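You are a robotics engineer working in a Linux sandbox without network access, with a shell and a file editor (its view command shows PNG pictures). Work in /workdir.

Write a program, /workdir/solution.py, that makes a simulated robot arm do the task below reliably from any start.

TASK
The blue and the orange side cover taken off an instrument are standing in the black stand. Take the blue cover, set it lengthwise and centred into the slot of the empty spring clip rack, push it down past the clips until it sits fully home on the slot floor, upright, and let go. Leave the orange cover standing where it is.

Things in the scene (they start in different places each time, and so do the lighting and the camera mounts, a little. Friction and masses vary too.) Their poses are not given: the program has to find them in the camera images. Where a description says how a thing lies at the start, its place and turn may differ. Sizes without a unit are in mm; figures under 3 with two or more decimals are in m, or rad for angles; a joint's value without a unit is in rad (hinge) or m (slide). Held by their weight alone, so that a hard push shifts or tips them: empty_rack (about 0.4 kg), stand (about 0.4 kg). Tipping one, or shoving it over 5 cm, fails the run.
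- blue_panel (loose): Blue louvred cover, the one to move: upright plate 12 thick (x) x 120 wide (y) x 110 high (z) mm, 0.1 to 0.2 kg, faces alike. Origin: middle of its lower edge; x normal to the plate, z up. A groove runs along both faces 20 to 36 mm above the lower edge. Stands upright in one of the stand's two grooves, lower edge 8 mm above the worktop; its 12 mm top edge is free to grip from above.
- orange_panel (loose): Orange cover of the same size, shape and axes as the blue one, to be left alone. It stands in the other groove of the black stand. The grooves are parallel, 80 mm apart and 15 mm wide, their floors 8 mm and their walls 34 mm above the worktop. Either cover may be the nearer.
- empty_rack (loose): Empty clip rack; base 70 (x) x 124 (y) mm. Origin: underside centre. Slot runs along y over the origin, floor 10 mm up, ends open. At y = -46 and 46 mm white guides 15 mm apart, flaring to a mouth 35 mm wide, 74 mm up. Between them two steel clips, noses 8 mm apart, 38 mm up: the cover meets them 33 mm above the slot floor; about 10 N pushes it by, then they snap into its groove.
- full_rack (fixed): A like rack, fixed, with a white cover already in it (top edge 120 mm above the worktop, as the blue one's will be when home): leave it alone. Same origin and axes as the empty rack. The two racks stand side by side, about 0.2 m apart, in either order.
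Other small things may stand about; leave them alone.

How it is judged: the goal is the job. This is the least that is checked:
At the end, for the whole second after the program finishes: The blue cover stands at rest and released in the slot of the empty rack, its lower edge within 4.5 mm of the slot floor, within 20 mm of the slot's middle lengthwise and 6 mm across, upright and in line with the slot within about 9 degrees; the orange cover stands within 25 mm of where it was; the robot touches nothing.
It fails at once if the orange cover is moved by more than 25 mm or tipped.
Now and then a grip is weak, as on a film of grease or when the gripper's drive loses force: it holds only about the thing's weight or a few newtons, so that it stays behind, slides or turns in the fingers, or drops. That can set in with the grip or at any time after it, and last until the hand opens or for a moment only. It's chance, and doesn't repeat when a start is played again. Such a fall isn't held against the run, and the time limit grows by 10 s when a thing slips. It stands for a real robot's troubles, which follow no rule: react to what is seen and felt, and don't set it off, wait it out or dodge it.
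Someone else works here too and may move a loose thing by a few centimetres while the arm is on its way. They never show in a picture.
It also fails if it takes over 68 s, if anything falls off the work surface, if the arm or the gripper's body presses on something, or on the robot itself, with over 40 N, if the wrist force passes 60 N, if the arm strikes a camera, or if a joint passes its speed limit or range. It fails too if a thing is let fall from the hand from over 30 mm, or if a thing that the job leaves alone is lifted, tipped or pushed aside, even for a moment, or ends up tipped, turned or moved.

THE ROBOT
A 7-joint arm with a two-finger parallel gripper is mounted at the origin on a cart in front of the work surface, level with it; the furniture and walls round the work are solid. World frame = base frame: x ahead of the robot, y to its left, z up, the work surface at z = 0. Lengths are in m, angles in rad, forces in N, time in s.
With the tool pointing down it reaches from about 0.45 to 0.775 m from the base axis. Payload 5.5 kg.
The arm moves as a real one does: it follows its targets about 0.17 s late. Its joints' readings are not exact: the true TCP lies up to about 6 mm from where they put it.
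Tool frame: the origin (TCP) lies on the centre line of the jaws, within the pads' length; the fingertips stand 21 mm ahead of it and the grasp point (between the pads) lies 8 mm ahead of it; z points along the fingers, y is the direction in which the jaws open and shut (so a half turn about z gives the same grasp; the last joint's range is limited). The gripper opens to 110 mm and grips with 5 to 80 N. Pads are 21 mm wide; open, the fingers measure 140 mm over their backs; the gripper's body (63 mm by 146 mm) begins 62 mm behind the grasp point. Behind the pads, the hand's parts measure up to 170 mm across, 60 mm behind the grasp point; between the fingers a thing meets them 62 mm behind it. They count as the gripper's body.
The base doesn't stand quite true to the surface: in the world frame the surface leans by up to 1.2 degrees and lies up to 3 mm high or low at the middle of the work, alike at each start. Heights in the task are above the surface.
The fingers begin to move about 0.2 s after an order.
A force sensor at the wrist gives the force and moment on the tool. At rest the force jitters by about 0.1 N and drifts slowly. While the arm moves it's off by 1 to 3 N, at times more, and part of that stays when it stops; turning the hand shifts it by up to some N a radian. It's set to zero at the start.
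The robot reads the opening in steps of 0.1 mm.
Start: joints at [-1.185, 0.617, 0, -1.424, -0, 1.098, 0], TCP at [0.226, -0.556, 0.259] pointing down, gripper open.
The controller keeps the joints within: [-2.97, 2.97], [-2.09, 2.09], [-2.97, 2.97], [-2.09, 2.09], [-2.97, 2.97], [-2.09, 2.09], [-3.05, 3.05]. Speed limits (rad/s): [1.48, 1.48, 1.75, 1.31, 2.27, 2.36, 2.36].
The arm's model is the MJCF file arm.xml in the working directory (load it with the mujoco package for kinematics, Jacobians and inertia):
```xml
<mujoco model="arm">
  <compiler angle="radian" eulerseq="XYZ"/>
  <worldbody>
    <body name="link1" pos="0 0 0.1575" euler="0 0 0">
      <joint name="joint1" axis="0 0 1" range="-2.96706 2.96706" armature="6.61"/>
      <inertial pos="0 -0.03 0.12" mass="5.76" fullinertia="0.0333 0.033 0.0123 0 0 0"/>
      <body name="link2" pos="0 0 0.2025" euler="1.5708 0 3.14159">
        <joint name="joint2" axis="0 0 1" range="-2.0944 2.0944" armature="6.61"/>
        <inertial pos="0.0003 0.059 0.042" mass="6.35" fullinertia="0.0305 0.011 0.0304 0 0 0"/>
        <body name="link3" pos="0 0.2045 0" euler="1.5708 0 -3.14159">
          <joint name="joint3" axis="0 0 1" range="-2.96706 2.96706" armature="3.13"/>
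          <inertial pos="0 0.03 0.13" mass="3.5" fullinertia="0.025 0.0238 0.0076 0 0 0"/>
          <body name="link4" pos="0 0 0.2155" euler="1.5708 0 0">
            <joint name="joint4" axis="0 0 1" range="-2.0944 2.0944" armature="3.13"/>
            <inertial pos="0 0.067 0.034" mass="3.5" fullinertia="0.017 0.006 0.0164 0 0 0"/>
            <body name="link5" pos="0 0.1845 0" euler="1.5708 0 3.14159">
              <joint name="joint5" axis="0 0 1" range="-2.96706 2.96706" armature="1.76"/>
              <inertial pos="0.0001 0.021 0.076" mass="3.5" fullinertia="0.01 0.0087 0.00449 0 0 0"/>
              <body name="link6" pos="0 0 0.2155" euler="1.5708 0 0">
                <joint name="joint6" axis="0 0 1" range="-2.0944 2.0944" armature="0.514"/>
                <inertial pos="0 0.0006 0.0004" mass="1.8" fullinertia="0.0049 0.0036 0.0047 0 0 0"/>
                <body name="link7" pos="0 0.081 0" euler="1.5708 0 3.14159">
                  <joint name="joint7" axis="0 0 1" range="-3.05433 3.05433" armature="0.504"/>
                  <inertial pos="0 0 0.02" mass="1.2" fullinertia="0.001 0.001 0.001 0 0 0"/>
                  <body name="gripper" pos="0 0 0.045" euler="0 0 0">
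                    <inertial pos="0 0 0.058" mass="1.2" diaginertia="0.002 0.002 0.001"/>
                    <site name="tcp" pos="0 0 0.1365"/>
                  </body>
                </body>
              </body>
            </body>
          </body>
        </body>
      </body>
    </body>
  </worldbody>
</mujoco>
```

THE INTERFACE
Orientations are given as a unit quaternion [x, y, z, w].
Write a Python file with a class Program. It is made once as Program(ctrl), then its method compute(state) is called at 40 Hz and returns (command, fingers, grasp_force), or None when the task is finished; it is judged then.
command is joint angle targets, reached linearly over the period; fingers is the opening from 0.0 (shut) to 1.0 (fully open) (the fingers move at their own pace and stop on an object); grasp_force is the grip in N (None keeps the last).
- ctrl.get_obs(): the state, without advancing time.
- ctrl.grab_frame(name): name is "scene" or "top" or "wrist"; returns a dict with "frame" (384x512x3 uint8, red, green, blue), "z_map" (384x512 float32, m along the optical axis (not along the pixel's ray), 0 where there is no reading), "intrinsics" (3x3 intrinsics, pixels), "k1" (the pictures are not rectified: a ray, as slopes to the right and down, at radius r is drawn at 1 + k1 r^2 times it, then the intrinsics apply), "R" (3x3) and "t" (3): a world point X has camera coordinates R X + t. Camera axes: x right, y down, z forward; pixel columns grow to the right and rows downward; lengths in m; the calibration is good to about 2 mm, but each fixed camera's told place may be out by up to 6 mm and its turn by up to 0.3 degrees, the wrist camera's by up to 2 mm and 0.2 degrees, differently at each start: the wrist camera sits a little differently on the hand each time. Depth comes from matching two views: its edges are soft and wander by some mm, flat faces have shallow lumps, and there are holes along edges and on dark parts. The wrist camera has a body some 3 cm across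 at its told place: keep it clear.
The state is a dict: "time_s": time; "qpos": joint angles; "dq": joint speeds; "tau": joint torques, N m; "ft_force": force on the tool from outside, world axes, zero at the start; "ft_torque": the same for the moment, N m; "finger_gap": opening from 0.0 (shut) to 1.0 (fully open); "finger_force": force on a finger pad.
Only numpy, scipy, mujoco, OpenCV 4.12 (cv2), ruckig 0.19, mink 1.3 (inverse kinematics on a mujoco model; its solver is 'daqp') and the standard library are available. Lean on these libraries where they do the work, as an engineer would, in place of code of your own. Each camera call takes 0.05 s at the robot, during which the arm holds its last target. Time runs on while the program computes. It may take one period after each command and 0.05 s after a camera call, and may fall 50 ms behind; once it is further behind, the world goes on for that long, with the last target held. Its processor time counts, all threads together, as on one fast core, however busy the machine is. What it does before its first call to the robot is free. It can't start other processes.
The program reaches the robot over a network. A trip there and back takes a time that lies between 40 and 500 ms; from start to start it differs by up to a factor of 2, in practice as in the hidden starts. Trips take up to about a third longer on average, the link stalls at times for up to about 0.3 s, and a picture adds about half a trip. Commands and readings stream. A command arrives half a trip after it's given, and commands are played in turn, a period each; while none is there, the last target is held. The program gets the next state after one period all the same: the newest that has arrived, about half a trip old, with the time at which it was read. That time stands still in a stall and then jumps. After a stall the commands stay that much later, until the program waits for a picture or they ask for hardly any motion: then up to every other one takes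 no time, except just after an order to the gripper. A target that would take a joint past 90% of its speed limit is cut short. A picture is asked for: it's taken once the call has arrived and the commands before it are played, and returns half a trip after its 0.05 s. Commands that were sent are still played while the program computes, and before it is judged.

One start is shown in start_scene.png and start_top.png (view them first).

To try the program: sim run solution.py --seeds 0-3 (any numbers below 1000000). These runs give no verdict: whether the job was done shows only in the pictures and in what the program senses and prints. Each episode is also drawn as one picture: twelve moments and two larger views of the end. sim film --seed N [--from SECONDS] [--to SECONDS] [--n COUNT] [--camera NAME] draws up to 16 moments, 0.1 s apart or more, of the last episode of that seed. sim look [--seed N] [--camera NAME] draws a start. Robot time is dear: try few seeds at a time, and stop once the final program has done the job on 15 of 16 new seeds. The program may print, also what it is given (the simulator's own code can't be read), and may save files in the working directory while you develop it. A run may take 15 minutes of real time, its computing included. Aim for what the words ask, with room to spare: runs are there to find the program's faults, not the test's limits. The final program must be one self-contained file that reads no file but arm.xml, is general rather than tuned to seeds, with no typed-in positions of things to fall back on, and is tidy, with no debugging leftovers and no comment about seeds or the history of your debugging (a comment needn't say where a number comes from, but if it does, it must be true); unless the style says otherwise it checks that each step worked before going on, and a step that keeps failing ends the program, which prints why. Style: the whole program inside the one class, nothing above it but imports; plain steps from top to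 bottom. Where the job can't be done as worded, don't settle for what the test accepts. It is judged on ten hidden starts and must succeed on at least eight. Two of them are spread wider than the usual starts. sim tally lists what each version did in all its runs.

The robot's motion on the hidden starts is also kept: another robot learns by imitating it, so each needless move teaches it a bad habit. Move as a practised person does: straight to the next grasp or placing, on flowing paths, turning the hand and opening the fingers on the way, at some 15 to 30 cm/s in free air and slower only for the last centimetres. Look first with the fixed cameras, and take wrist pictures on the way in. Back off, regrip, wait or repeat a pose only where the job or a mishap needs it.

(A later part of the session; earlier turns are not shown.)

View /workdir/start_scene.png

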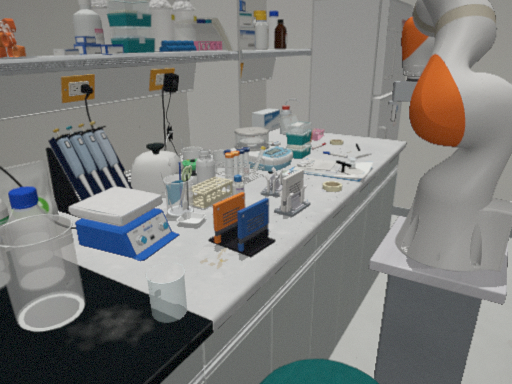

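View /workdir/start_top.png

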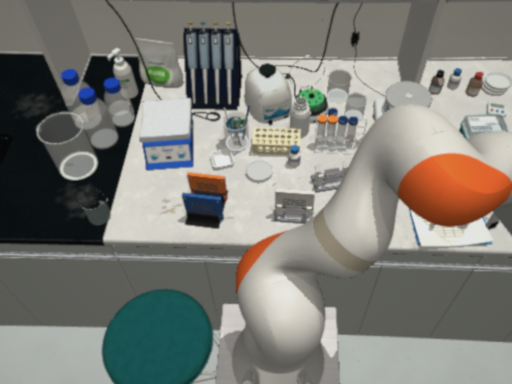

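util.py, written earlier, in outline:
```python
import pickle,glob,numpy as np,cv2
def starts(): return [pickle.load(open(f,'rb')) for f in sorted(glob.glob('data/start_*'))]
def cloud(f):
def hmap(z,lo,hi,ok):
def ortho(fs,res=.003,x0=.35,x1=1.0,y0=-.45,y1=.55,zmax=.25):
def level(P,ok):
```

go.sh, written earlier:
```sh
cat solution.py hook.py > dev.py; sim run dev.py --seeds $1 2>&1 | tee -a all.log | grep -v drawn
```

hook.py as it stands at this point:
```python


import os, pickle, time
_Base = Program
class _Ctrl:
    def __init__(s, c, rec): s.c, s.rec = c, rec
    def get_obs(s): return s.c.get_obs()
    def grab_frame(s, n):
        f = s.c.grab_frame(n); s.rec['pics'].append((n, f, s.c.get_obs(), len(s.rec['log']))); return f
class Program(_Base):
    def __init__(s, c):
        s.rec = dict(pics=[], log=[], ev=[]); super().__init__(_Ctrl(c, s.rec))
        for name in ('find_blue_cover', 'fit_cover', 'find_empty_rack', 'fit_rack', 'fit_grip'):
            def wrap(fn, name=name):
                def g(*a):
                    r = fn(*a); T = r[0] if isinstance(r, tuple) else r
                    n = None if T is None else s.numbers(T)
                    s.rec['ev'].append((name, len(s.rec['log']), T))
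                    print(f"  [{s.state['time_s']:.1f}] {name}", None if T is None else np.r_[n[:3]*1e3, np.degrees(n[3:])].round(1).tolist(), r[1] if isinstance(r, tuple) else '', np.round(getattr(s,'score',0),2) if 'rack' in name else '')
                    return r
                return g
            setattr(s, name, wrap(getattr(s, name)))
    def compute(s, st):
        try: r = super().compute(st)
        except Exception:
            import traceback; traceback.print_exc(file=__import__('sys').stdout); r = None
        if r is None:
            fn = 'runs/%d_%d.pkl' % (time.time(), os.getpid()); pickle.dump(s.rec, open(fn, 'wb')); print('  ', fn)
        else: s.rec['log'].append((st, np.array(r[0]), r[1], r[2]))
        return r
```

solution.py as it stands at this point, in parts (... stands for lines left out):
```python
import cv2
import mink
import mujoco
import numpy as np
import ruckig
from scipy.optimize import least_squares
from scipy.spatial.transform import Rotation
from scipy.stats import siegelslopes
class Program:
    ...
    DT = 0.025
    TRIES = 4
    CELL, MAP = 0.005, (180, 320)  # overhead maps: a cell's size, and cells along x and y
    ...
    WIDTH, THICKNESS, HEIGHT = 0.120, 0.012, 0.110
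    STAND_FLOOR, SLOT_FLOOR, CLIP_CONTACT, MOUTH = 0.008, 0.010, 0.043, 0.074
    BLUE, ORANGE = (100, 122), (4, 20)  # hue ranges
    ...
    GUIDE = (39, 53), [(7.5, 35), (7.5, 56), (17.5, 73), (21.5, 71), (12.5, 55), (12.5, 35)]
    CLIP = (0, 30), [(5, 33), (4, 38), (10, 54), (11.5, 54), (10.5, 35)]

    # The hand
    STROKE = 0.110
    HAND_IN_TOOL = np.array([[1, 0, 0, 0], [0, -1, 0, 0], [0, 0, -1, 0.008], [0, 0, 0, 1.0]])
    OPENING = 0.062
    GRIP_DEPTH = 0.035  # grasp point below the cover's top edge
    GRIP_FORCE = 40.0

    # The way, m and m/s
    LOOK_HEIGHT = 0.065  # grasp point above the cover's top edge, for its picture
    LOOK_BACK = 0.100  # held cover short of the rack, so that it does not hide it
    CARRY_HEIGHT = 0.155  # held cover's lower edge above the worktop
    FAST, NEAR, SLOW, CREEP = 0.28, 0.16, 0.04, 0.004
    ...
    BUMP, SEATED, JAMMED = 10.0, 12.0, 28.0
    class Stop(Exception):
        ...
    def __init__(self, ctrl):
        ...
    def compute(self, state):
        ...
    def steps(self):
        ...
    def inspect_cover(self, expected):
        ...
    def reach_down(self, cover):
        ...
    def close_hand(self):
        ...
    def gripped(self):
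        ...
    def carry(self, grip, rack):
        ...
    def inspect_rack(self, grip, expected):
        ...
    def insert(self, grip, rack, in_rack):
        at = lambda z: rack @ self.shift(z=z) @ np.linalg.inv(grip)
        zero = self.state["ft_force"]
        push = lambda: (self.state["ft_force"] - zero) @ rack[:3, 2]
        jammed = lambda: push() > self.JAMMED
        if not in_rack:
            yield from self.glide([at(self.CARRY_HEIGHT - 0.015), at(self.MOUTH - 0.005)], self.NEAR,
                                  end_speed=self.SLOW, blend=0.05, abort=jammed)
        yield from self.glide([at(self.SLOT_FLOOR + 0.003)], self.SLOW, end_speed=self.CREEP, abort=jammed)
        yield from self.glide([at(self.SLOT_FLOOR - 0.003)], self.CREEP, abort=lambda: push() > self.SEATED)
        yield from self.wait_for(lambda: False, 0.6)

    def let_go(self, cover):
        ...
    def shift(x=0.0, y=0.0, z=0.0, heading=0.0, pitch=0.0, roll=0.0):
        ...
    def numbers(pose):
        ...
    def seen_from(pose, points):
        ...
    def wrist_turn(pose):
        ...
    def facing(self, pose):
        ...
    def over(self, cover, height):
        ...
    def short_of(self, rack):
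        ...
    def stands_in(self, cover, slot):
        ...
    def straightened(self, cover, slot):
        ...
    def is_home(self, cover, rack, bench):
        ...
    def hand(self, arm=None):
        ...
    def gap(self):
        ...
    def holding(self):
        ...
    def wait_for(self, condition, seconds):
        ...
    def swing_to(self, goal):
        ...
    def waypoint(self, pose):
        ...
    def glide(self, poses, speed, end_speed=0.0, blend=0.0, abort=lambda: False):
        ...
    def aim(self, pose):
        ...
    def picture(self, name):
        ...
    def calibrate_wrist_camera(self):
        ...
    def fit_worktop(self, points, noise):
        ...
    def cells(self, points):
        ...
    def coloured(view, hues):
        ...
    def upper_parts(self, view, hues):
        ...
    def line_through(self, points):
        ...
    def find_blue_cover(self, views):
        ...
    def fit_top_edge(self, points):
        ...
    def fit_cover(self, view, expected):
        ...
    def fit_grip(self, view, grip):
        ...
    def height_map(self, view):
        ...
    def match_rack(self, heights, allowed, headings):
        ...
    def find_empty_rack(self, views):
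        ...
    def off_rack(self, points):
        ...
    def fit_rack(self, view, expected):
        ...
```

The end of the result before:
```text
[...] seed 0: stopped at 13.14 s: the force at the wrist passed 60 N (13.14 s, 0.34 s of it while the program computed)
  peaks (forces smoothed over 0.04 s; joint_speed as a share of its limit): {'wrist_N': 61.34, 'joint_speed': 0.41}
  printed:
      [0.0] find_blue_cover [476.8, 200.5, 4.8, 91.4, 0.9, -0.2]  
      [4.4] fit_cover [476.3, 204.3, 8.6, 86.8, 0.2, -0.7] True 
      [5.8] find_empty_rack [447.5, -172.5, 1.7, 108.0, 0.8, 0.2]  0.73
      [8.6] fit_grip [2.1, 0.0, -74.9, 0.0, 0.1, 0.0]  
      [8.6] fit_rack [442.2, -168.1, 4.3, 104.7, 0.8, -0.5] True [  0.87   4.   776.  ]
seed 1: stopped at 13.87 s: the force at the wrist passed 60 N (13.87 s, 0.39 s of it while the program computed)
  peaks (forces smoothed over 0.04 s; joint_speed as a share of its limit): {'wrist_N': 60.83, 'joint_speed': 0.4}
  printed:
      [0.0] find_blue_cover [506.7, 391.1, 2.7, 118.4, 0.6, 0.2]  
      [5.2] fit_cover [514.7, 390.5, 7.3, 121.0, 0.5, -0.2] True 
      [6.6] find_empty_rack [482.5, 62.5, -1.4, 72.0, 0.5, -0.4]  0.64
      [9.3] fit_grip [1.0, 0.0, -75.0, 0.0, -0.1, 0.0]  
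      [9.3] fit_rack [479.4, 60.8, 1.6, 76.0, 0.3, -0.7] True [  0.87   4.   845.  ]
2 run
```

```bash
cd /workdir; python - <<'E'
s=open('hook.py').read()
s=s.replace("s.rec['pics'].append((n, f, s.c.get_obs(), len(s.rec['log']))); return f","s.rec('pics', (n, f, s.c.get_obs())); return f")
s=s.replace("s.rec = dict(pics=[], log=[], ev=[]); super()","fn = 'runs/%d_%d.pkl' % (time.time(), os.getpid()); print('  ', fn); s.out = open(fn, 'wb'); super()")
s=s.replace("s.rec['ev'].append((name, len(s.rec['log']), T))","s.rec('ev', (name, T))")
s=s[:s.index("        if r is None:\n            fn")]+"""        if r is not None: s.rec('log', (st, np.array(r[0]), r[1], r[2]))
        return r
    def rec(s, k, v): pickle.dump((k, v), s.out); s.out.flush()
"""
open('hook.py','w').write(s)
E
cat >> util.py <<'E'
def load(fn):
    r=dict(pics=[],log=[],ev=[]);f=open(fn,'rb')
    while True:
        try:k,v=pickle.load(f)
        except Exception:return r
        r[k].append(v if k=='log' else v+(len(r['log']),))
E
cat > trace.py <<'E'
from util import *
from solution import Program
import sys
r=load(sys.argv[1] if sys.argv[1]!='-' else sorted(glob.glob('runs/*'))[-1]);t0,t1,st=map(float,sys.argv[2:5])
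p=Program(None);ev={e[0]:e[1] for e in r['ev'][::-1] if e[1] is not None}
rack=ev.get('fit_rack',np.eye(4));grip=ev.get('fit_grip',np.eye(4))
for s,q,f,g in r['log'][::int(st)]:
    if t0<=s['time_s']<=t1:
        p.target.update(q);a=(np.linalg.inv(rack)@p.hand()@grip)[:3,3]*1e3;p.target.update(s['qpos']);b=(np.linalg.inv(rack)@p.hand()@grip)[:3,3]*1e3
        print(f"{s['time_s']:.3f} cmd {a.round(1)} at {b.round(1)} F {(s['ft_force']@rack[:3,:3]).round(1)} M {(s['ft_torque']@rack[:3,:3]).round(2)} gap {s['finger_gap']*110:.1f} ({f*110:.0f}) pad {s['finger_force']:.1f}")
E
sed -i 's/at(self.SLOT_FLOOR - 0.003)/at(self.SLOT_FLOOR - 0.001)/; s/GRIP_FORCE = 40.0/GRIP_FORCE = 25.0/' solution.py
sh go.sh 0; python trace.py - 5 20 2
```

```text
seed 0: ran (16.52 s, 0.33 s of it while the program computed)
  peaks (forces smoothed over 0.04 s; joint_speed as a share of its limit): {'wrist_N': 57.3, 'joint_speed': 0.41}
  printed:
       runs/1799222165_1488.pkl
      [0.0] find_blue_cover [476.8, 200.5, 4.8, 91.4, 0.9, -0.2]  
      [4.4] fit_cover [476.3, 204.3, 8.6, 86.8, 0.2, -0.7] True 
      [5.8] find_empty_rack [447.5, -172.5, 1.7, 108.0, 0.8, 0.2]  0.73
      [8.6] fit_grip [2.1, 0.0, -74.9, 0.0, 0.1, 0.0]  
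      [8.6] fit_rack [442.2, -168.1, 4.3, 104.6, 0.7, -0.5] True [  0.86   4.   775.  ]
      [14.8] fit_cover [443.0, -168.8, 14.7, 104.7, 0.8, -0.5] True 
    Cover in the rack: -1.0 mm along, -0.7 mm across, 0.1 mm up.
    Done: the blue cover is home in the rack.
1 run
5.025 cmd [ 351.5 -128.1   94.3] at [ 350.1 -128.3  103.9] F [ 0.1  0.  -0.3] M [-0.01 -0.03 -0.  ] gap 62.0 (62) pad 0.0
5.075 cmd [ 352.1 -128.    88.3] at [ 350.2 -128.3  103.9] F [-0.2 -0.1 -0.3] M [-0.01 -0.03 -0.  ] gap 62.0 (62) pad 0.0
5.108 cmd [ 352.6 -127.9   81.2] at [ 350.2 -128.3  103.9] F [-0.2  0.1 -0. ] M [-0.02 -0.03  0.01] gap 62.0 (62) pad 0.0
5.183 cmd [ 353.  -127.9   73.6] at [ 350.3 -128.3  103.8] F [-0.2 -0.1 -0. ] M [-0.01 -0.03  0.01] gap 62.0 (62) pad 0.0
5.250 cmd [ 353.3 -127.9   65.7] at [ 350.4 -128.4  103.1] F [-0.9  0.2  0.7] M [-0.01 -0.02 -0.  ] gap 62.0 (62) pad 0.0
5.292 cmd [ 353.4 -127.9   57.8] at [ 350.5 -128.4  102.1] F [-0.5 -0.3  0.8] M [-0.02 -0.03 -0.  ] gap 62.0 (62) pad 0.0
5.342 cmd [ 353.4 -127.9   49.9] at [ 350.8 -128.4   99.9] F [-0.1 -0.2  1.3] M [-0.01 -0.03 -0.  ] gap 62.0 (62) pad 0.0
5.392 cmd [ 353.5 -127.9   41.9] at [ 351.2 -128.3   96.6] F [0.5 0.1 0.6] M [-0.   -0.03 -0.  ] gap 62.0 (62) pad 0.0
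5.442 cmd [ 353.5 -127.9   34. ] at [ 351.7 -128.3   92. ] F [-0.   0.2  1.5] M [-0.   -0.03  0.  ] gap 62.0 (62) pad 0.0
5.492 cmd [ 353.5 -127.9   26.3] at [ 352.1 -128.2   86.3] F [-0.6  0.3  1.4] M [ 0.01 -0.02  0.  ] gap 62.0 (62) pad 0.0
5.542 cmd [ 353.6 -127.9   19.5] at [ 352.5 -128.2   79.9] F [ 0.1 -0.1  1.2] M [-0.   -0.04 -0.01] gap 62.0 (62) pad 0.0
5.592 cmd [ 353.6 -127.9   14.2] at [ 352.9 -128.2   72.8] F [0.7 0.7 0.9] M [ 0.   -0.03 -0.01] gap 62.0 (62) pad 0.0
5.642 cmd [ 353.6 -127.9   10.6] at [ 353.1 -128.1   65.4] F [0.1 0.7 0.2] M [ 0.01 -0.03  0.01] gap 62.0 (62) pad 0.0
5.692 cmd [ 353.6 -127.9    8.6] at [ 353.2 -128.2   57.8] F [-0.1 -0.5  1.3] M [-0.   -0.01 -0.  ] gap 62.0 (62) pad 0.0
5.733 cmd [ 353.6 -127.9    7.9] at [ 353.3 -128.2   51.3] F [-0.8 -0.8  1.2] M [ 0.01 -0.03 -0.  ] gap 62.0 (62) pad 0.0
5.783 cmd [ 353.6 -127.9    7.8] at [ 353.4 -128.1   43.5] F [-1.2 -0.2  0.5] M [-0.   -0.03 -0.01] gap 62.0 (62) pad 0.0
5.833 cmd [ 353.6 -127.9    7.8] at [ 353.5 -128.1   35.9] F [-0.8 -0.4 -0.8] M [-0.   -0.02 -0.  ] gap 62.0 (0) pad 0.0
6.525 cmd [ 353.6 -127.9    7.9] at [ 353.6 -128.     7.9] F [-0.4  0.2  3.6] M [ 0.12  0.04 -0.  ] gap 11.9 (0) pad 25.0
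6.575 cmd [ 353.6 -127.9    8.6] at [ 353.6 -128.     7.9] F [-0.5  0.3  4. ] M [0.14 0.05 0.01] gap 11.9 (0) pad 25.0
6.600 cmd [ 353.6 -127.9   10.4] at [ 353.6 -128.     7.9] F [-0.6  0.2  4.2] M [0.14 0.05 0.  ] gap 11.9 (0) pad 25.0
6.658 cmd [ 353.6 -127.9   13.7] at [ 353.6 -128.     7.9] F [-0.3  0.3  4.4] M [0.15 0.05 0.  ] gap 11.9 (0) pad 25.0
6.717 cmd [ 353.6 -127.9   18.1] at [ 353.6 -128.     7.9] F [-0.6  0.5  4.4] M [0.15 0.05 0.  ] gap 11.9 (0) pad 25.0
6.767 cmd [ 353.6 -127.9   22.9] at [ 353.6 -128.     7.9] F [-0.6  0.2  3.8] M [0.14 0.04 0.  ] gap 11.9 (0) pad 25.0
6.817 cmd [ 353.5 -127.9   27.8] at [ 353.6 -127.9    7.9] F [-0.1 -0.4 -1.8] M [ 0.01 -0.01 -0.01] gap 11.9 (0) pad 25.0
6.867 cmd [ 353.5 -127.9   32.9] at [ 353.6 -127.9    8.2] F [ 0.  -0.2 -2.1] M [ 0.   -0.02 -0.  ] gap 11.9 (0) pad 25.0
6.925 cmd [ 353.5 -127.9   38.7] at [ 353.6 -127.8    9.3] F [ 0.3  0.3 -1.8] M [ 0.02 -0.02 -0.  ] gap 11.9 (0) pad 25.0
6.975 cmd [ 353.4 -127.9   45.7] at [ 353.6 -127.8   11. ] F [-0.  -0.1 -2.2] M [-0.   -0.03  0.  ] gap 11.9 (0) pad 25.0
7.017 cmd [ 353.4 -127.9   54.5] at [ 353.6 -127.8   13. ] F [-0.1  0.1 -2.5] M [ 0.01 -0.02 -0.01] gap 11.9 (0) pad 25.0
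7.058 cmd [ 353.3 -127.8   65. ] at [ 353.6 -127.8   15.6] F [-0.1  0.1 -2.2] M [ 0.01 -0.02 -0.  ] gap 11.9 (0) pad 25.0
7.117 cmd [ 353.1 -127.8   77.2] at [ 353.6 -127.8   20. ] F [ 0.5 -0.  -1.8] M [ 0.   -0.02  0.  ] gap 11.9 (0) pad 25.0
7.167 cmd [ 352.  -127.2   90.5] at [ 353.5 -127.9   24.2] F [ 0.6 -0.5 -0.6] M [ 0.   -0.02 -0.01] gap 11.9 (0) pad 25.0
7.217 cmd [ 349.2 -125.8  104.1] at [ 353.5 -127.9   28.5] F [ 0.5 -0.  -2.5] M [-0.01 -0.03 -0.  ] gap 11.9 (0) pad 25.0
7.267 cmd [ 344.5 -123.5  117. ] at [ 353.5 -127.8   33.4] F [ 0.6  0.3 -2.9] M [ 0.01 -0.02 -0.  ] gap 11.9 (0) pad 25.0
7.300 cmd [ 337.5 -120.   128.5] at [ 353.5 -127.8   37.2] F [-0.2  0.  -3.2] M [-0.   -0.01  0.  ] gap 11.9 (0) pad 25.0
7.317 cmd [ 328.3 -115.4  137.7] at [ 353.5 -127.8   39.3] F [ 0.1 -0.5 -2.9] M [ 0.01 -0.01  0.01] gap 11.9 (0) pad 25.0
7.383 cmd [ 317.5 -110.   144.3] at [ 353.4 -127.8   49.3] F [ 0.1 -0.1 -3. ] M [-0.01 -0.01 -0.  ] gap 11.9 (0) pad 25.0
7.467 cmd [ 305.9 -104.2  148.4] at [ 353.1 -127.8   65.5] F [ 1.3 -0.  -3.1] M [-0.02 -0.05 -0.  ] gap 11.9 (0) pad 25.0
7.500 cmd [293.8 -98.1 150.5] at [ 352.7 -127.7   73. ] F [ 1.1 -0.4 -2.5] M [-0.04 -0.1  -0.01] gap 11.9 (0) pad 25.0
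7.550 cmd [281.6 -92.  151.1] at [ 351.3 -127.1   85. ] F [ 1.4 -1.7 -2.4] M [-0.05 -0.11 -0.01] gap 11.9 (0) pad 25.0
7.608 cmd [269.4 -85.9 151.2] at [ 348.  -125.6   99.5] F [ 1.8 -0.8 -2.1] M [-0.06 -0.15 -0.  ] gap 11.9 (0) pad 25.0
7.658 cmd [257.2 -79.8 151.2] at [ 343.3 -123.4  111.4] F [ 1.7 -0.2 -0.8] M [-0.07 -0.15 -0.  ] gap 11.9 (0) pad 25.0
7.708 cmd [245.  -73.7 151.3] at [ 336.8 -120.3  122.2] F [ 2.9 -1.   0. ] M [-0.07 -0.16  0.  ] gap 11.9 (0) pad 25.0
7.775 cmd [232.7 -67.6 151.4] at [ 325.4 -114.8  133.8] F [ 1.8 -0.6  0.4] M [-0.05 -0.12 -0.02] gap 11.9 (0) pad 25.0
7.825 cmd [220.5 -61.5 151.5] at [ 315.3 -109.8  140.2] F [ 1.7 -1.2 -0.3] M [-0.02 -0.08  0.  ] gap 11.9 (0) pad 25.0
7.875 cmd [208.3 -55.4 151.6] at [ 304.4 -104.4  144.5] F [ 1.6 -1.   0.7] M [-0.03 -0.07 -0.01] gap 11.9 (0) pad 25.0
7.925 cmd [196.  -49.3 151.6] at [292.9 -98.7 147.3] F [ 2.1 -0.4  0.9] M [-0.02 -0.03 -0.01] gap 11.9 (0) pad 25.0
7.950 cmd [183.8 -43.2 151.7] at [287.  -95.8 148.3] F [ 0.8  0.1 -0.1] M [-0.01 -0.04  0.  ] gap 11.9 (0) pad 25.0
8.000 cmd [171.6 -37.1 151.8] at [275.1 -89.8 149.5] F [ 0.1  0.9 -1.1] M [-0.01 -0.04 -0.01] gap 11.9 (0) pad 25.0
8.075 cmd [159.3 -31.  151.9] at [257.  -80.7 150.6] F [ 1.3 -0.5 -1.7] M [-0.01 -0.03 -0.  ] gap 11.9 (0) pad 25.0
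8.117 cmd [147.3 -25.  152. ] at [246.9 -75.7 150.9] F [ 0.6  0.5 -0.9] M [-0.01 -0.01  0.  ] gap 11.9 (0) pad 25.0
8.167 cmd [135.9 -19.4 152. ] at [234.7 -69.6 151.2] F [ 0.3  1.2 -1.1] M [-0.01 -0.03  0.  ] gap 11.9 (0) pad 25.0
8.208 cmd [125.7 -14.3 152.1] at [224.5 -64.5 151.3] F [ 1.5  1.3 -0.9] M [-0.   -0.02  0.  ] gap 11.9 (0) pad 25.0
8.242 cmd [117.1 -10.  152.2] at [216.4 -60.4 151.4] F [ 0.2 -0.4 -1.1] M [-0.01 -0.02 -0.  ] gap 11.9 (0) pad 25.0
8.317 cmd [110.   -6.5 152.2] at [198.1 -51.3 151.6] F [-0.5  0.3 -1.5] M [-0.02 -0.02 -0.  ] gap 11.9 (0) pad 25.0
8.375 cmd [104.5  -3.8 152.2] at [183.8 -44.2 151.7] F [-1.   0.8 -1.8] M [-0.01 -0.02  0.  ] gap 11.9 (0) pad 25.0
8.408 cmd [100.4  -1.8 152.3] at [175.7 -40.1 151.8] F [-0.5  0.2 -1.1] M [-0.01 -0.01  0.  ] gap 11.9 (0) pad 25.0
8.442 cmd [ 98.   -0.6 152.3] at [167.6 -36.1 151.8] F [-0.6  1.2 -1.7] M [-0.01 -0.01  0.  ] gap 11.9 (0) pad 25.0
8.517 cmd [ 96.8  -0.  152.3] at [150.  -27.3 151.9] F [ 0.4  0.9 -1.7] M [0.03 0.04 0.01] gap 11.9 (0) pad 25.0
8.567 cmd [ 96.5   0.1 152.3] at [139.2 -21.9 152. ] F [-1.6 -0.1 -2.7] M [0.02 0.06 0.01] gap 11.9 (0) pad 25.0
8.600 cmd [ 96.5   0.1 152.3] at [132.6 -18.5 152. ] F [-1.9  0.4 -2.3] M [0.03 0.08 0.  ] gap 11.9 (0) pad 25.0
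9.117 cmd [ 96.2   0.1 152.3] at [ 96.8   0.  152.3] F [-0.3  0.4 -1.8] M [-0.   -0.01  0.  ] gap 11.9 (0) pad 25.0
9.167 cmd [ 94.9   0.1 152.1] at [ 96.7   0.1 152.3] F [-0.1  0.2 -1.7] M [ 0.   -0.03 -0.  ] gap 11.9 (0) pad 25.0
9.192 cmd [ 92.1   0.1 151.7] at [ 96.7   0.1 152.3] F [-0.2  0.4 -1.6] M [-0.02 -0.02 -0.  ] gap 11.9 (0) pad 25.0
9.242 cmd [ 87.6   0.1 151.2] at [ 96.6   0.1 152.3] F [ 0.   0.3 -1.7] M [-0.01 -0.02 -0.  ] gap 11.9 (0) pad 25.0
9.317 cmd [ 81.4   0.1 150.4] at [ 96.6   0.2 152.3] F [-0.   0.2 -1.7] M [-0.01 -0.02 -0.01] gap 11.9 (0) pad 25.0
9.358 cmd [ 74.    0.1 149.4] at [ 96.6   0.2 152.3] F [ 0.2  0.2 -1.7] M [-0.01 -0.03  0.  ] gap 11.9 (0) pad 25.0
9.417 cmd [ 66.2   0.1 148.4] at [ 96.5   0.2 152.2] F [ 0.2  0.2 -1.6] M [-0.   -0.04  0.  ] gap 11.9 (0) pad 25.0
9.450 cmd [ 58.3   0.1 147.4] at [ 96.3   0.2 152.2] F [ 0.6  0.1 -1.5] M [-0.01 -0.06  0.01] gap 11.9 (0) pad 25.0
9.450 cmd [ 50.4   0.1 146.4] at [ 96.3   0.2 152.2] F [ 0.6  0.1 -1.5] M [-0.01 -0.06  0.01] gap 11.9 (0) pad 25.0
9.567 cmd [ 42.5   0.1 145.2] at [ 93.1   0.1 151.8] F [ 1.1 -0.1 -1.4] M [-0.02 -0.12 -0.  ] gap 11.9 (0) pad 25.0
9.608 cmd [ 34.8   0.1 143.2] at [ 90.4   0.1 151.5] F [ 0.9 -0.8 -0.6] M [-0.01 -0.12 -0.  ] gap 11.9 (0) pad 25.0
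9.667 cmd [ 27.3   0.1 140.2] at [ 85.8   0.1 150.9] F [-0.2  0.1 -0.9] M [-0.01 -0.03  0.  ] gap 11.9 (0) pad 25.0
9.717 cmd [ 20.4   0.  136.3] at [ 81.4   0.1 150.3] F [ 1.2  0.7 -2. ] M [-0.02 -0.1  -0.  ] gap 11.9 (0) pad 25.0
9.767 cmd [ 14.3   0.  131.2] at [ 76.    0.  149.7] F [ 1.6  0.2 -1.3] M [-0.01 -0.1  -0.  ] gap 11.9 (0) pad 25.0
9.808 cmd [  9.2   0.  125. ] at [ 70.8  -0.  149. ] F [ 0.7  0.2 -1.6] M [-0.02 -0.07  0.  ] gap 11.9 (0) pad 25.0
9.842 cmd [  5.3   0.  118. ] at [ 66.3  -0.1 148.4] F [ 0.9 -0.  -0.9] M [-0.01 -0.05  0.  ] gap 11.9 (0) pad 25.0
9.892 cmd [  2.5   0.  110.4] at [ 59.1  -0.1 147.5] F [ 0.6  1.  -1.6] M [ 0.   -0.04  0.  ] gap 11.9 (0) pad 25.0
9.967 cmd [  0.9   0.  102.6] at [ 47.9  -0.2 145.6] F [ 1.   1.4 -2.1] M [ 0.   -0.02  0.  ] gap 11.9 (0) pad 25.0
10.017 cmd [ 0.1  0.  94.6] at [ 40.4  -0.2 143.7] F [ 1.   0.3 -1.9] M [-0.  0.  0.] gap 11.9 (0) pad 25.0
10.050 cmd [ 0.  0. 87.] at [ 35.4  -0.3 142. ] F [ 0.9 -0.1 -1.1] M [-0.   -0.01  0.  ] gap 11.9 (0) pad 25.0
10.117 cmd [ 0.   0.  80.5] at [ 26.1  -0.3 137.6] F [-0.9 -0.9 -1.6] M [-0.01  0.03 -0.  ] gap 11.9 (0) pad 25.0
10.175 cmd [ 0.   0.  75.7] at [ 18.8  -0.3 132.3] F [-0.   0.1 -0.7] M [0.   0.05 0.  ] gap 11.9 (0) pad 25.0
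10.225 cmd [ 0.   0.  72.4] at [ 13.5  -0.3 126.7] F [ 0.2  1.  -0.4] M [0.01 0.06 0.  ] gap 11.9 (0) pad 25.0
10.233 cmd [ 0.  0. 70.] at [ 12.7  -0.3 125.7] F [ 0.2  0.9 -0.7] M [ 0.01  0.06 -0.  ] gap 11.9 (0) pad 25.0
10.275 cmd [ 0.  0. 68.] at [  9.1  -0.3 120.4] F [-1.3  1.  -0.9] M [-0.    0.07  0.01] gap 11.9 (0) pad 25.0
10.358 cmd [ 0.  0. 66.] at [  4.2  -0.2 108.6] F [-1.7  0.2 -1.6] M [0.01 0.05 0.01] gap 11.9 (0) pad 25.0
10.408 cmd [ 0.  0. 64.] at [  2.4  -0.2 101.2] F [ 0.   0.8 -1.3] M [0.   0.04 0.  ] gap 11.9 (0) pad 25.0
10.458 cmd [ 0.  0. 62.] at [ 1.4 -0.1 94. ] F [-0.2 -0.3 -2.9] M [-0.01  0.01  0.  ] gap 11.9 (0) pad 25.0
10.517 cmd [ 0.  0. 60.] at [ 0.7 -0.  86.4] F [-0.5  0.1 -2.6] M [ 0.01 -0.01  0.  ] gap 11.9 (0) pad 25.0
10.567 cmd [ 0.  0. 58.] at [ 0.5  0.  81.1] F [-0.6  0.2 -2.5] M [ 0.01 -0.01  0.  ] gap 11.9 (0) pad 25.0
10.617 cmd [ 0.  0. 56.] at [ 0.3  0.1 76.8] F [-0.6 -0.1 -2.4] M [ 0.01 -0.03 -0.  ] gap 11.9 (0) pad 25.0
10.658 cmd [ 0.  0. 54.] at [ 0.2  0.  74. ] F [-0.9 -0.5 -1.7] M [-0.   -0.01  0.  ] gap 11.9 (0) pad 25.0
10.692 cmd [ 0.  0. 52.] at [ 0.1  0.1 71.9] F [-0.4 -0.5 -1.4] M [ 0.01 -0.01  0.01] gap 11.9 (0) pad 25.0
10.742 cmd [ 0.  0. 50.] at [ 0.1  0.1 69.3] F [-0.5 -0.1 -1.6] M [ 0.01 -0.02  0.  ] gap 11.9 (0) pad 25.0
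10.775 cmd [ 0.  0. 48.] at [ 0.1  0.  67.7] F [-0.2  0.6 -1.5] M [ 0.01 -0.02  0.  ] gap 11.9 (0) pad 25.0
10.875 cmd [ 0.  0. 46.] at [ 0.   0.  63.3] F [-0.1  0.3 -1.6] M [ 0.01 -0.02 -0.  ] gap 11.9 (0) pad 25.0
10.908 cmd [ 0.  0. 44.] at [ 0.   0.  61.9] F [-0.4 -0.6 -1.8] M [ 0.01 -0.01 -0.  ] gap 11.9 (0) pad 25.0
10.950 cmd [ 0.  0. 42.] at [ 0.   0.  60.1] F [-0.3 -0.3 -1.8] M [-0.01 -0.02 -0.01] gap 11.9 (0) pad 25.0
10.992 cmd [ 0.  0. 40.] at [ 0.   0.  58.4] F [ 0.1  0.1 -2. ] M [-0.   -0.02  0.  ] gap 11.9 (0) pad 25.0
11.058 cmd [ 0.  0. 38.] at [ 0.   0.1 55.7] F [-0.3 -0.2 -1.8] M [ 0.01  0.05 -0.01] gap 11.9 (0) pad 25.0
11.108 cmd [ 0.  0. 36.] at [ 0.   0.1 53.7] F [-0.4  0.9 -1.8] M [ 0.16 -0.02 -0.01] gap 11.9 (0) pad 25.0
11.167 cmd [ 0.  0. 34.] at [ 0.   0.1 51.4] F [ 0.5  1.3 -1.7] M [ 0.16 -0.02 -0.01] gap 11.9 (0) pad 25.0
11.217 cmd [ 0.  0. 32.] at [ 0.   0.1 49.4] F [ 0.7  1.2 -2.4] M [ 0.19 -0.01 -0.01] gap 11.9 (0) pad 25.0
11.267 cmd [ 0.  0. 30.] at [ 0.   0.1 47.4] F [ 0.2  2.3 -0.4] M [ 0.45 -0.03  0.  ] gap 11.9 (0) pad 25.0
11.283 cmd [ 0.  0. 28.] at [ 0.   0.2 46.7] F [ 0.1  1.4 -1.1] M [ 0.25 -0.03 -0.  ] gap 11.9 (0) pad 25.0
11.333 cmd [ 0.  0. 26.] at [ 0.   0.2 44.7] F [ 0.   1.7 -1. ] M [ 0.31 -0.03 -0.  ] gap 11.9 (0) pad 25.0
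11.425 cmd [ 0.  0. 24.] at [-0.   0.  41.1] F [-0.6  0.7  2.5] M [ 0.18 -0.04 -0.  ] gap 11.9 (0) pad 25.0
11.467 cmd [ 0.  0. 22.] at [-0.  -0.  39.5] F [-0.1  0.9  4.8] M [ 0.21 -0.04 -0.  ] gap 11.9 (0) pad 25.0
11.500 cmd [ 0.  0. 20.] at [-0.1 -0.  38.1] F [-0.1  0.8  0.5] M [ 0.22 -0.01  0.  ] gap 11.9 (0) pad 25.0
11.567 cmd [ 0.  0. 18.] at [-0.   0.  35.4] F [0.3 0.8 0.9] M [ 0.18 -0.02  0.01] gap 11.9 (0) pad 25.0
11.617 cmd [ 0.  0. 16.] at [-0.   0.  33.4] F [-0.1  1.1  1.2] M [ 0.19 -0.03  0.01] gap 11.9 (0) pad 25.0
11.667 cmd [ 0.   0.  14.2] at [-0.   0.  31.4] F [-0.4  0.9  1.3] M [ 0.19 -0.02  0.01] gap 11.9 (0) pad 25.0
11.717 cmd [ 0.   0.  13.3] at [-0.   0.  29.4] F [-0.3  0.8  1.2] M [ 0.18 -0.02 -0.  ] gap 11.9 (0) pad 25.0
11.750 cmd [ 0.  0. 13.] at [-0.   0.  28.1] F [-0.7  0.7  1.2] M [ 0.2  -0.02  0.01] gap 11.9 (0) pad 25.0
11.825 cmd [ 0.   0.  12.8] at [-0.   0.  25.1] F [-0.   1.1  1.4] M [ 0.2  -0.03  0.01] gap 11.9 (0) pad 25.0
11.858 cmd [ 0.   0.  12.6] at [-0.   0.  23.7] F [-0.1  1.2  1.4] M [ 0.19 -0.04  0.01] gap 11.9 (0) pad 25.0
11.908 cmd [ 0.   0.  12.4] at [-0.   0.  21.7] F [-0.2  0.4  1.5] M [ 0.19 -0.03  0.  ] gap 11.9 (0) pad 25.0
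11.967 cmd [ 0.   0.  12.2] at [-0.   0.1 19.4] F [-0.   0.6  0.6] M [ 0.2  -0.02  0.01] gap 11.9 (0) pad 25.0
12.017 cmd [ 0.  0. 12.] at [ 0.   0.1 17.5] F [-0.4  0.9 -1.8] M [ 0.19 -0.   -0.  ] gap 11.9 (0) pad 25.0
12.067 cmd [ 0.   0.  11.8] at [ 0.1  0.1 15.9] F [-0.3  0.3 -3.3] M [ 0.13 -0.01  0.  ] gap 11.9 (0) pad 25.0
12.117 cmd [ 0.   0.  11.6] at [ 0.1  0.2 14.7] F [-0.1  0.3 -2.7] M [ 0.13 -0.02 -0.  ] gap 11.9 (0) pad 25.0
12.142 cmd [ 0.   0.  11.4] at [ 0.1  0.2 14.3] F [-0.   0.3 -2.9] M [ 0.13 -0.01  0.  ] gap 11.9 (0) pad 25.0
12.200 cmd [ 0.   0.  11.2] at [ 0.1  0.1 13.5] F [-0.1  0.4 -2.3] M [ 0.12 -0.03  0.  ] gap 11.9 (0) pad 25.0
12.250 cmd [ 0.  0. 11.] at [ 0.1  0.2 13.1] F [ 0.4  0.8 -2.4] M [ 0.23 -0.02  0.  ] gap 11.9 (0) pad 25.0
12.317 cmd [ 0.   0.  10.8] at [ 0.1  0.2 12.6] F [ 0.3  0.8 -2. ] M [ 0.21 -0.03 -0.  ] gap 11.9 (0) pad 25.0
12.375 cmd [ 0.   0.  10.6] at [ 0.1  0.1 12.3] F [ 0.4  0.5 -1.9] M [ 0.11 -0.02 -0.  ] gap 11.9 (0) pad 25.0
12.425 cmd [ 0.   0.  10.4] at [ 0.   0.1 12.1] F [ 0.5  0.2 -1.9] M [ 0.05 -0.02  0.  ] gap 11.9 (0) pad 25.0
12.458 cmd [ 0.   0.  10.2] at [ 0.   0.1 12. ] F [ 0.4  0.3 -1.6] M [ 0.01 -0.03  0.01] gap 11.9 (0) pad 25.0
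12.508 cmd [ 0.  0. 10.] at [ 0.   0.  11.8] F [ 0.5 -0.1 -1.8] M [-0.   -0.02 -0.  ] gap 11.9 (0) pad 25.0
12.542 cmd [0.  0.  9.8] at [ 0.   0.  11.6] F [ 0.2 -0.1 -1.6] M [ 0.01 -0.02 -0.  ] gap 11.9 (0) pad 25.0
12.617 cmd [0.  0.  9.6] at [ 0.   0.  11.3] F [ 0.2 -0.1 -1.3] M [ 0.   -0.02  0.  ] gap 11.9 (0) pad 25.0
12.667 cmd [0.  0.  9.4] at [ 0.   0.  11.1] F [ 0.1  0.3 -1.6] M [ 0.01 -0.02  0.  ] gap 11.9 (0) pad 25.0
12.717 cmd [0.  0.  9.2] at [ 0.   0.  10.9] F [ 0.2  0.  -1.9] M [ 0.01 -0.03 -0.  ] gap 11.9 (0) pad 25.0
12.767 cmd [0. 0. 9.] at [ 0.   0.  10.7] F [ 0.1 -0.  -1.5] M [-0.   -0.02 -0.  ] gap 11.9 (0) pad 25.0
12.817 cmd [0. 0. 9.] at [ 0.   0.  10.5] F [ 0.2 -0.1 -1.8] M [-0.01 -0.02  0.  ] gap 11.9 (0) pad 25.0
12.867 cmd [0. 0. 9.] at [ 0.  -0.  10.4] F [ 2.5  1.3 14. ] M [ 0.41 -0.45 -0.01] gap 11.9 (0) pad 25.0
12.917 cmd [0. 0. 9.] at [ 0.  -0.1 10.4] F [ 3.9  2.6 23.9] M [ 0.75 -0.75 -0.01] gap 11.9 (0) pad 25.0
12.967 cmd [0. 0. 9.] at [ 0.  -0.1 10.3] F [ 5.2  3.6 33.6] M [ 1.04 -1.04 -0.01] gap 11.9 (0) pad 25.0
13.025 cmd [0. 0. 9.] at [-0.  -0.2 10.3] F [ 6.8  4.8 44.2] M [ 1.35 -1.38 -0.03] gap 11.9 (0) pad 25.0
13.075 cmd [0. 0. 9.] at [-0.  -0.3 10.2] F [ 8.4  5.5 52.9] M [ 1.59 -1.67 -0.02] gap 11.9 (0) pad 25.0
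13.117 cmd [0. 0. 9.] at [-0.  -0.4 10.2] F [ 7.6  5.8 48.5] M [ 1.6  -1.51 -0.01] gap 11.9 (0) pad 25.0
13.167 cmd [0. 0. 9.] at [-0.  -0.4 10.1] F [ 7.8  4.8 51.5] M [ 1.53 -1.55 -0.01] gap 11.9 (0) pad 25.0
13.208 cmd [0. 0. 9.] at [-0.1 -0.4 10. ] F [ 8.7  6.2 57.2] M [ 1.73 -1.71 -0.02] gap 11.9 (0) pad 25.0
13.275 cmd [0. 0. 9.] at [-0.1 -0.4  9.9] F [ 8.2  6.4 54.5] M [ 1.72 -1.64 -0.01] gap 11.9 (0) pad 25.0
13.292 cmd [0. 0. 9.] at [-0.1 -0.4  9.9] F [ 8.4  6.5 55.6] M [ 1.74 -1.62 -0.01] gap 11.9 (0) pad 25.0
13.333 cmd [0. 0. 9.] at [-0.1 -0.4  9.9] F [ 8.4  6.6 55.7] M [ 1.77 -1.64 -0.01] gap 11.9 (0) pad 25.0
13.392 cmd [0. 0. 9.] at [-0.1 -0.4  9.9] F [ 8.4  6.4 56.3] M [ 1.79 -1.65 -0.01] gap 11.9 (62) pad 25.0
13.467 cmd [0. 0. 9.] at [-0.1 -0.4  9.9] F [ 8.6  6.5 56.3] M [ 1.8  -1.67 -0.01] gap 11.9 (62) pad 25.0
13.517 cmd [0. 0. 9.] at [-0.1 -0.4  9.9] F [ 8.4  6.3 55. ] M [ 1.71 -1.63 -0.01] gap 11.9 (62) pad 25.0
13.567 cmd [0. 0. 9.] at [-0.1 -0.4  9.9] F [ 8.3  6.6 54.9] M [ 1.72 -1.6  -0.01] gap 11.9 (62) pad 25.0
13.617 cmd [0. 0. 9.] at [-0.1 -0.4  9.9] F [ 8.3  6.3 55. ] M [ 1.73 -1.61 -0.02] gap 11.9 (62) pad 25.0
13.650 cmd [0. 0. 9.] at [-0.1 -0.4  9.9] F [ 8.4  6.3 54.9] M [ 1.73 -1.61 -0.01] gap 11.9 (62) pad 25.0
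13.717 cmd [0. 0. 9.] at [-0.1 -0.4  9.9] F [ 8.2  6.5 54.9] M [ 1.73 -1.61 -0.01] gap 11.9 (62) pad 25.0
13.767 cmd [0. 0. 9.] at [-0.1 -0.4  9.9] F [ 8.3  6.4 55.1] M [ 1.72 -1.61 -0.01] gap 11.9 (62) pad 25.0
13.817 cmd [0. 0. 9.] at [-0.1 -0.4  9.9] F [-3.6 -5.4  1.8] M [-0.54  0.32  0.  ] gap 12.5 (62) pad 0.0
13.858 cmd [0. 0. 9.] at [-0.1 -0.3  9.4] F [ 0.6  1.3 -0.6] M [ 0.08 -0.06 -0.01] gap 20.9 (62) pad 0.0
13.917 cmd [0.  0.  9.4] at [-0.  -0.1  9.1] F [ 0.2  0.4 -0. ] M [ 0.02 -0.03 -0.  ] gap 40.9 (62) pad 0.0
13.967 cmd [ 0.   0.  10.7] at [-0. -0.  9.] F [0.2 0.3 0.2] M [ 0.02 -0.03 -0.  ] gap 54.5 (62) pad 0.0
14.008 cmd [ 0.1  0.  13.6] at [-0. -0.  9.] F [0.3 0.2 0.1] M [ 0.01 -0.03 -0.  ] gap 58.9 (62) pad 0.0
14.058 cmd [ 0.2  0.  18.2] at [-0. -0.  9.] F [0.3 0.1 0.1] M [ 0.01 -0.03  0.  ] gap 61.0 (62) pad 0.0
14.100 cmd [ 0.3  0.  24.7] at [-0. -0.  9.] F [0.3 0.2 0.3] M [ 0.   -0.03 -0.  ] gap 61.6 (62) pad 0.0
14.150 cmd [ 0.5  0.  32.9] at [0. 0. 9.] F [0.5 0.1 0.1] M [ 0.01 -0.03 -0.01] gap 61.8 (62) pad 0.0
14.200 cmd [ 0.7  0.  42.7] at [0.  0.  9.1] F [ 0.3 -0.   0. ] M [ 0.01 -0.02 -0.  ] gap 61.9 (62) pad 0.0
14.258 cmd [ 1.   0.  53.5] at [0.  0.  9.4] F [ 0.1  0.2 -0.6] M [ 0.02 -0.02 -0.01] gap 62.0 (62) pad 0.0
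14.317 cmd [ 1.2  0.  64.6] at [ 0.1  0.1 10.5] F [ 0.3  0.3 -0.8] M [ 0.01 -0.02 -0.  ] gap 62.0 (62) pad 0.0
14.358 cmd [ 1.4  0.  75.4] at [ 0.2  0.1 12.2] F [-0.1  0.2 -1.4] M [ 0.01 -0.02 -0.  ] gap 62.0 (62) pad 0.0
14.417 cmd [ 1.6  0.  85.2] at [ 0.2  0.1 16. ] F [-0.1 -0.3 -1.6] M [-0.   -0.01  0.01] gap 62.0 (62) pad 0.0
14.467 cmd [ 1.8  0.  93.4] at [ 0.3  0.1 21. ] F [-0.1 -0.3 -1.1] M [ 0.   -0.02 -0.  ] gap 62.0 (62) pad 0.0
14.517 cmd [ 1.9  0.  99.9] at [ 0.5  0.1 27.5] F [ 0.6 -0.3 -1. ] M [-0.   -0.02  0.01] gap 62.0 (62) pad 0.0
14.558 cmd [  2.    0.  104.5] at [ 0.6  0.  34. ] F [-0.2 -0.3 -1.4] M [ 0.01 -0.01  0.  ] gap 62.0 (62) pad 0.0
14.617 cmd [  2.1   0.  107.4] at [ 0.7 -0.1 44. ] F [-0.4  0.1 -0.5] M [-0.01 -0.01  0.  ] gap 62.0 (62) pad 0.0
14.667 cmd [  2.1   0.  108.7] at [ 0.8 -0.2 52.9] F [-0.1  0.2 -0.3] M [ 0.   -0.03 -0.  ] gap 62.0 (62) pad 0.0
14.717 cmd [  2.1   0.  109.1] at [ 1.  -0.2 62.2] F [-0.7  0.3 -0.1] M [ 0.   -0.03  0.  ] gap 62.0 (62) pad 0.0
```

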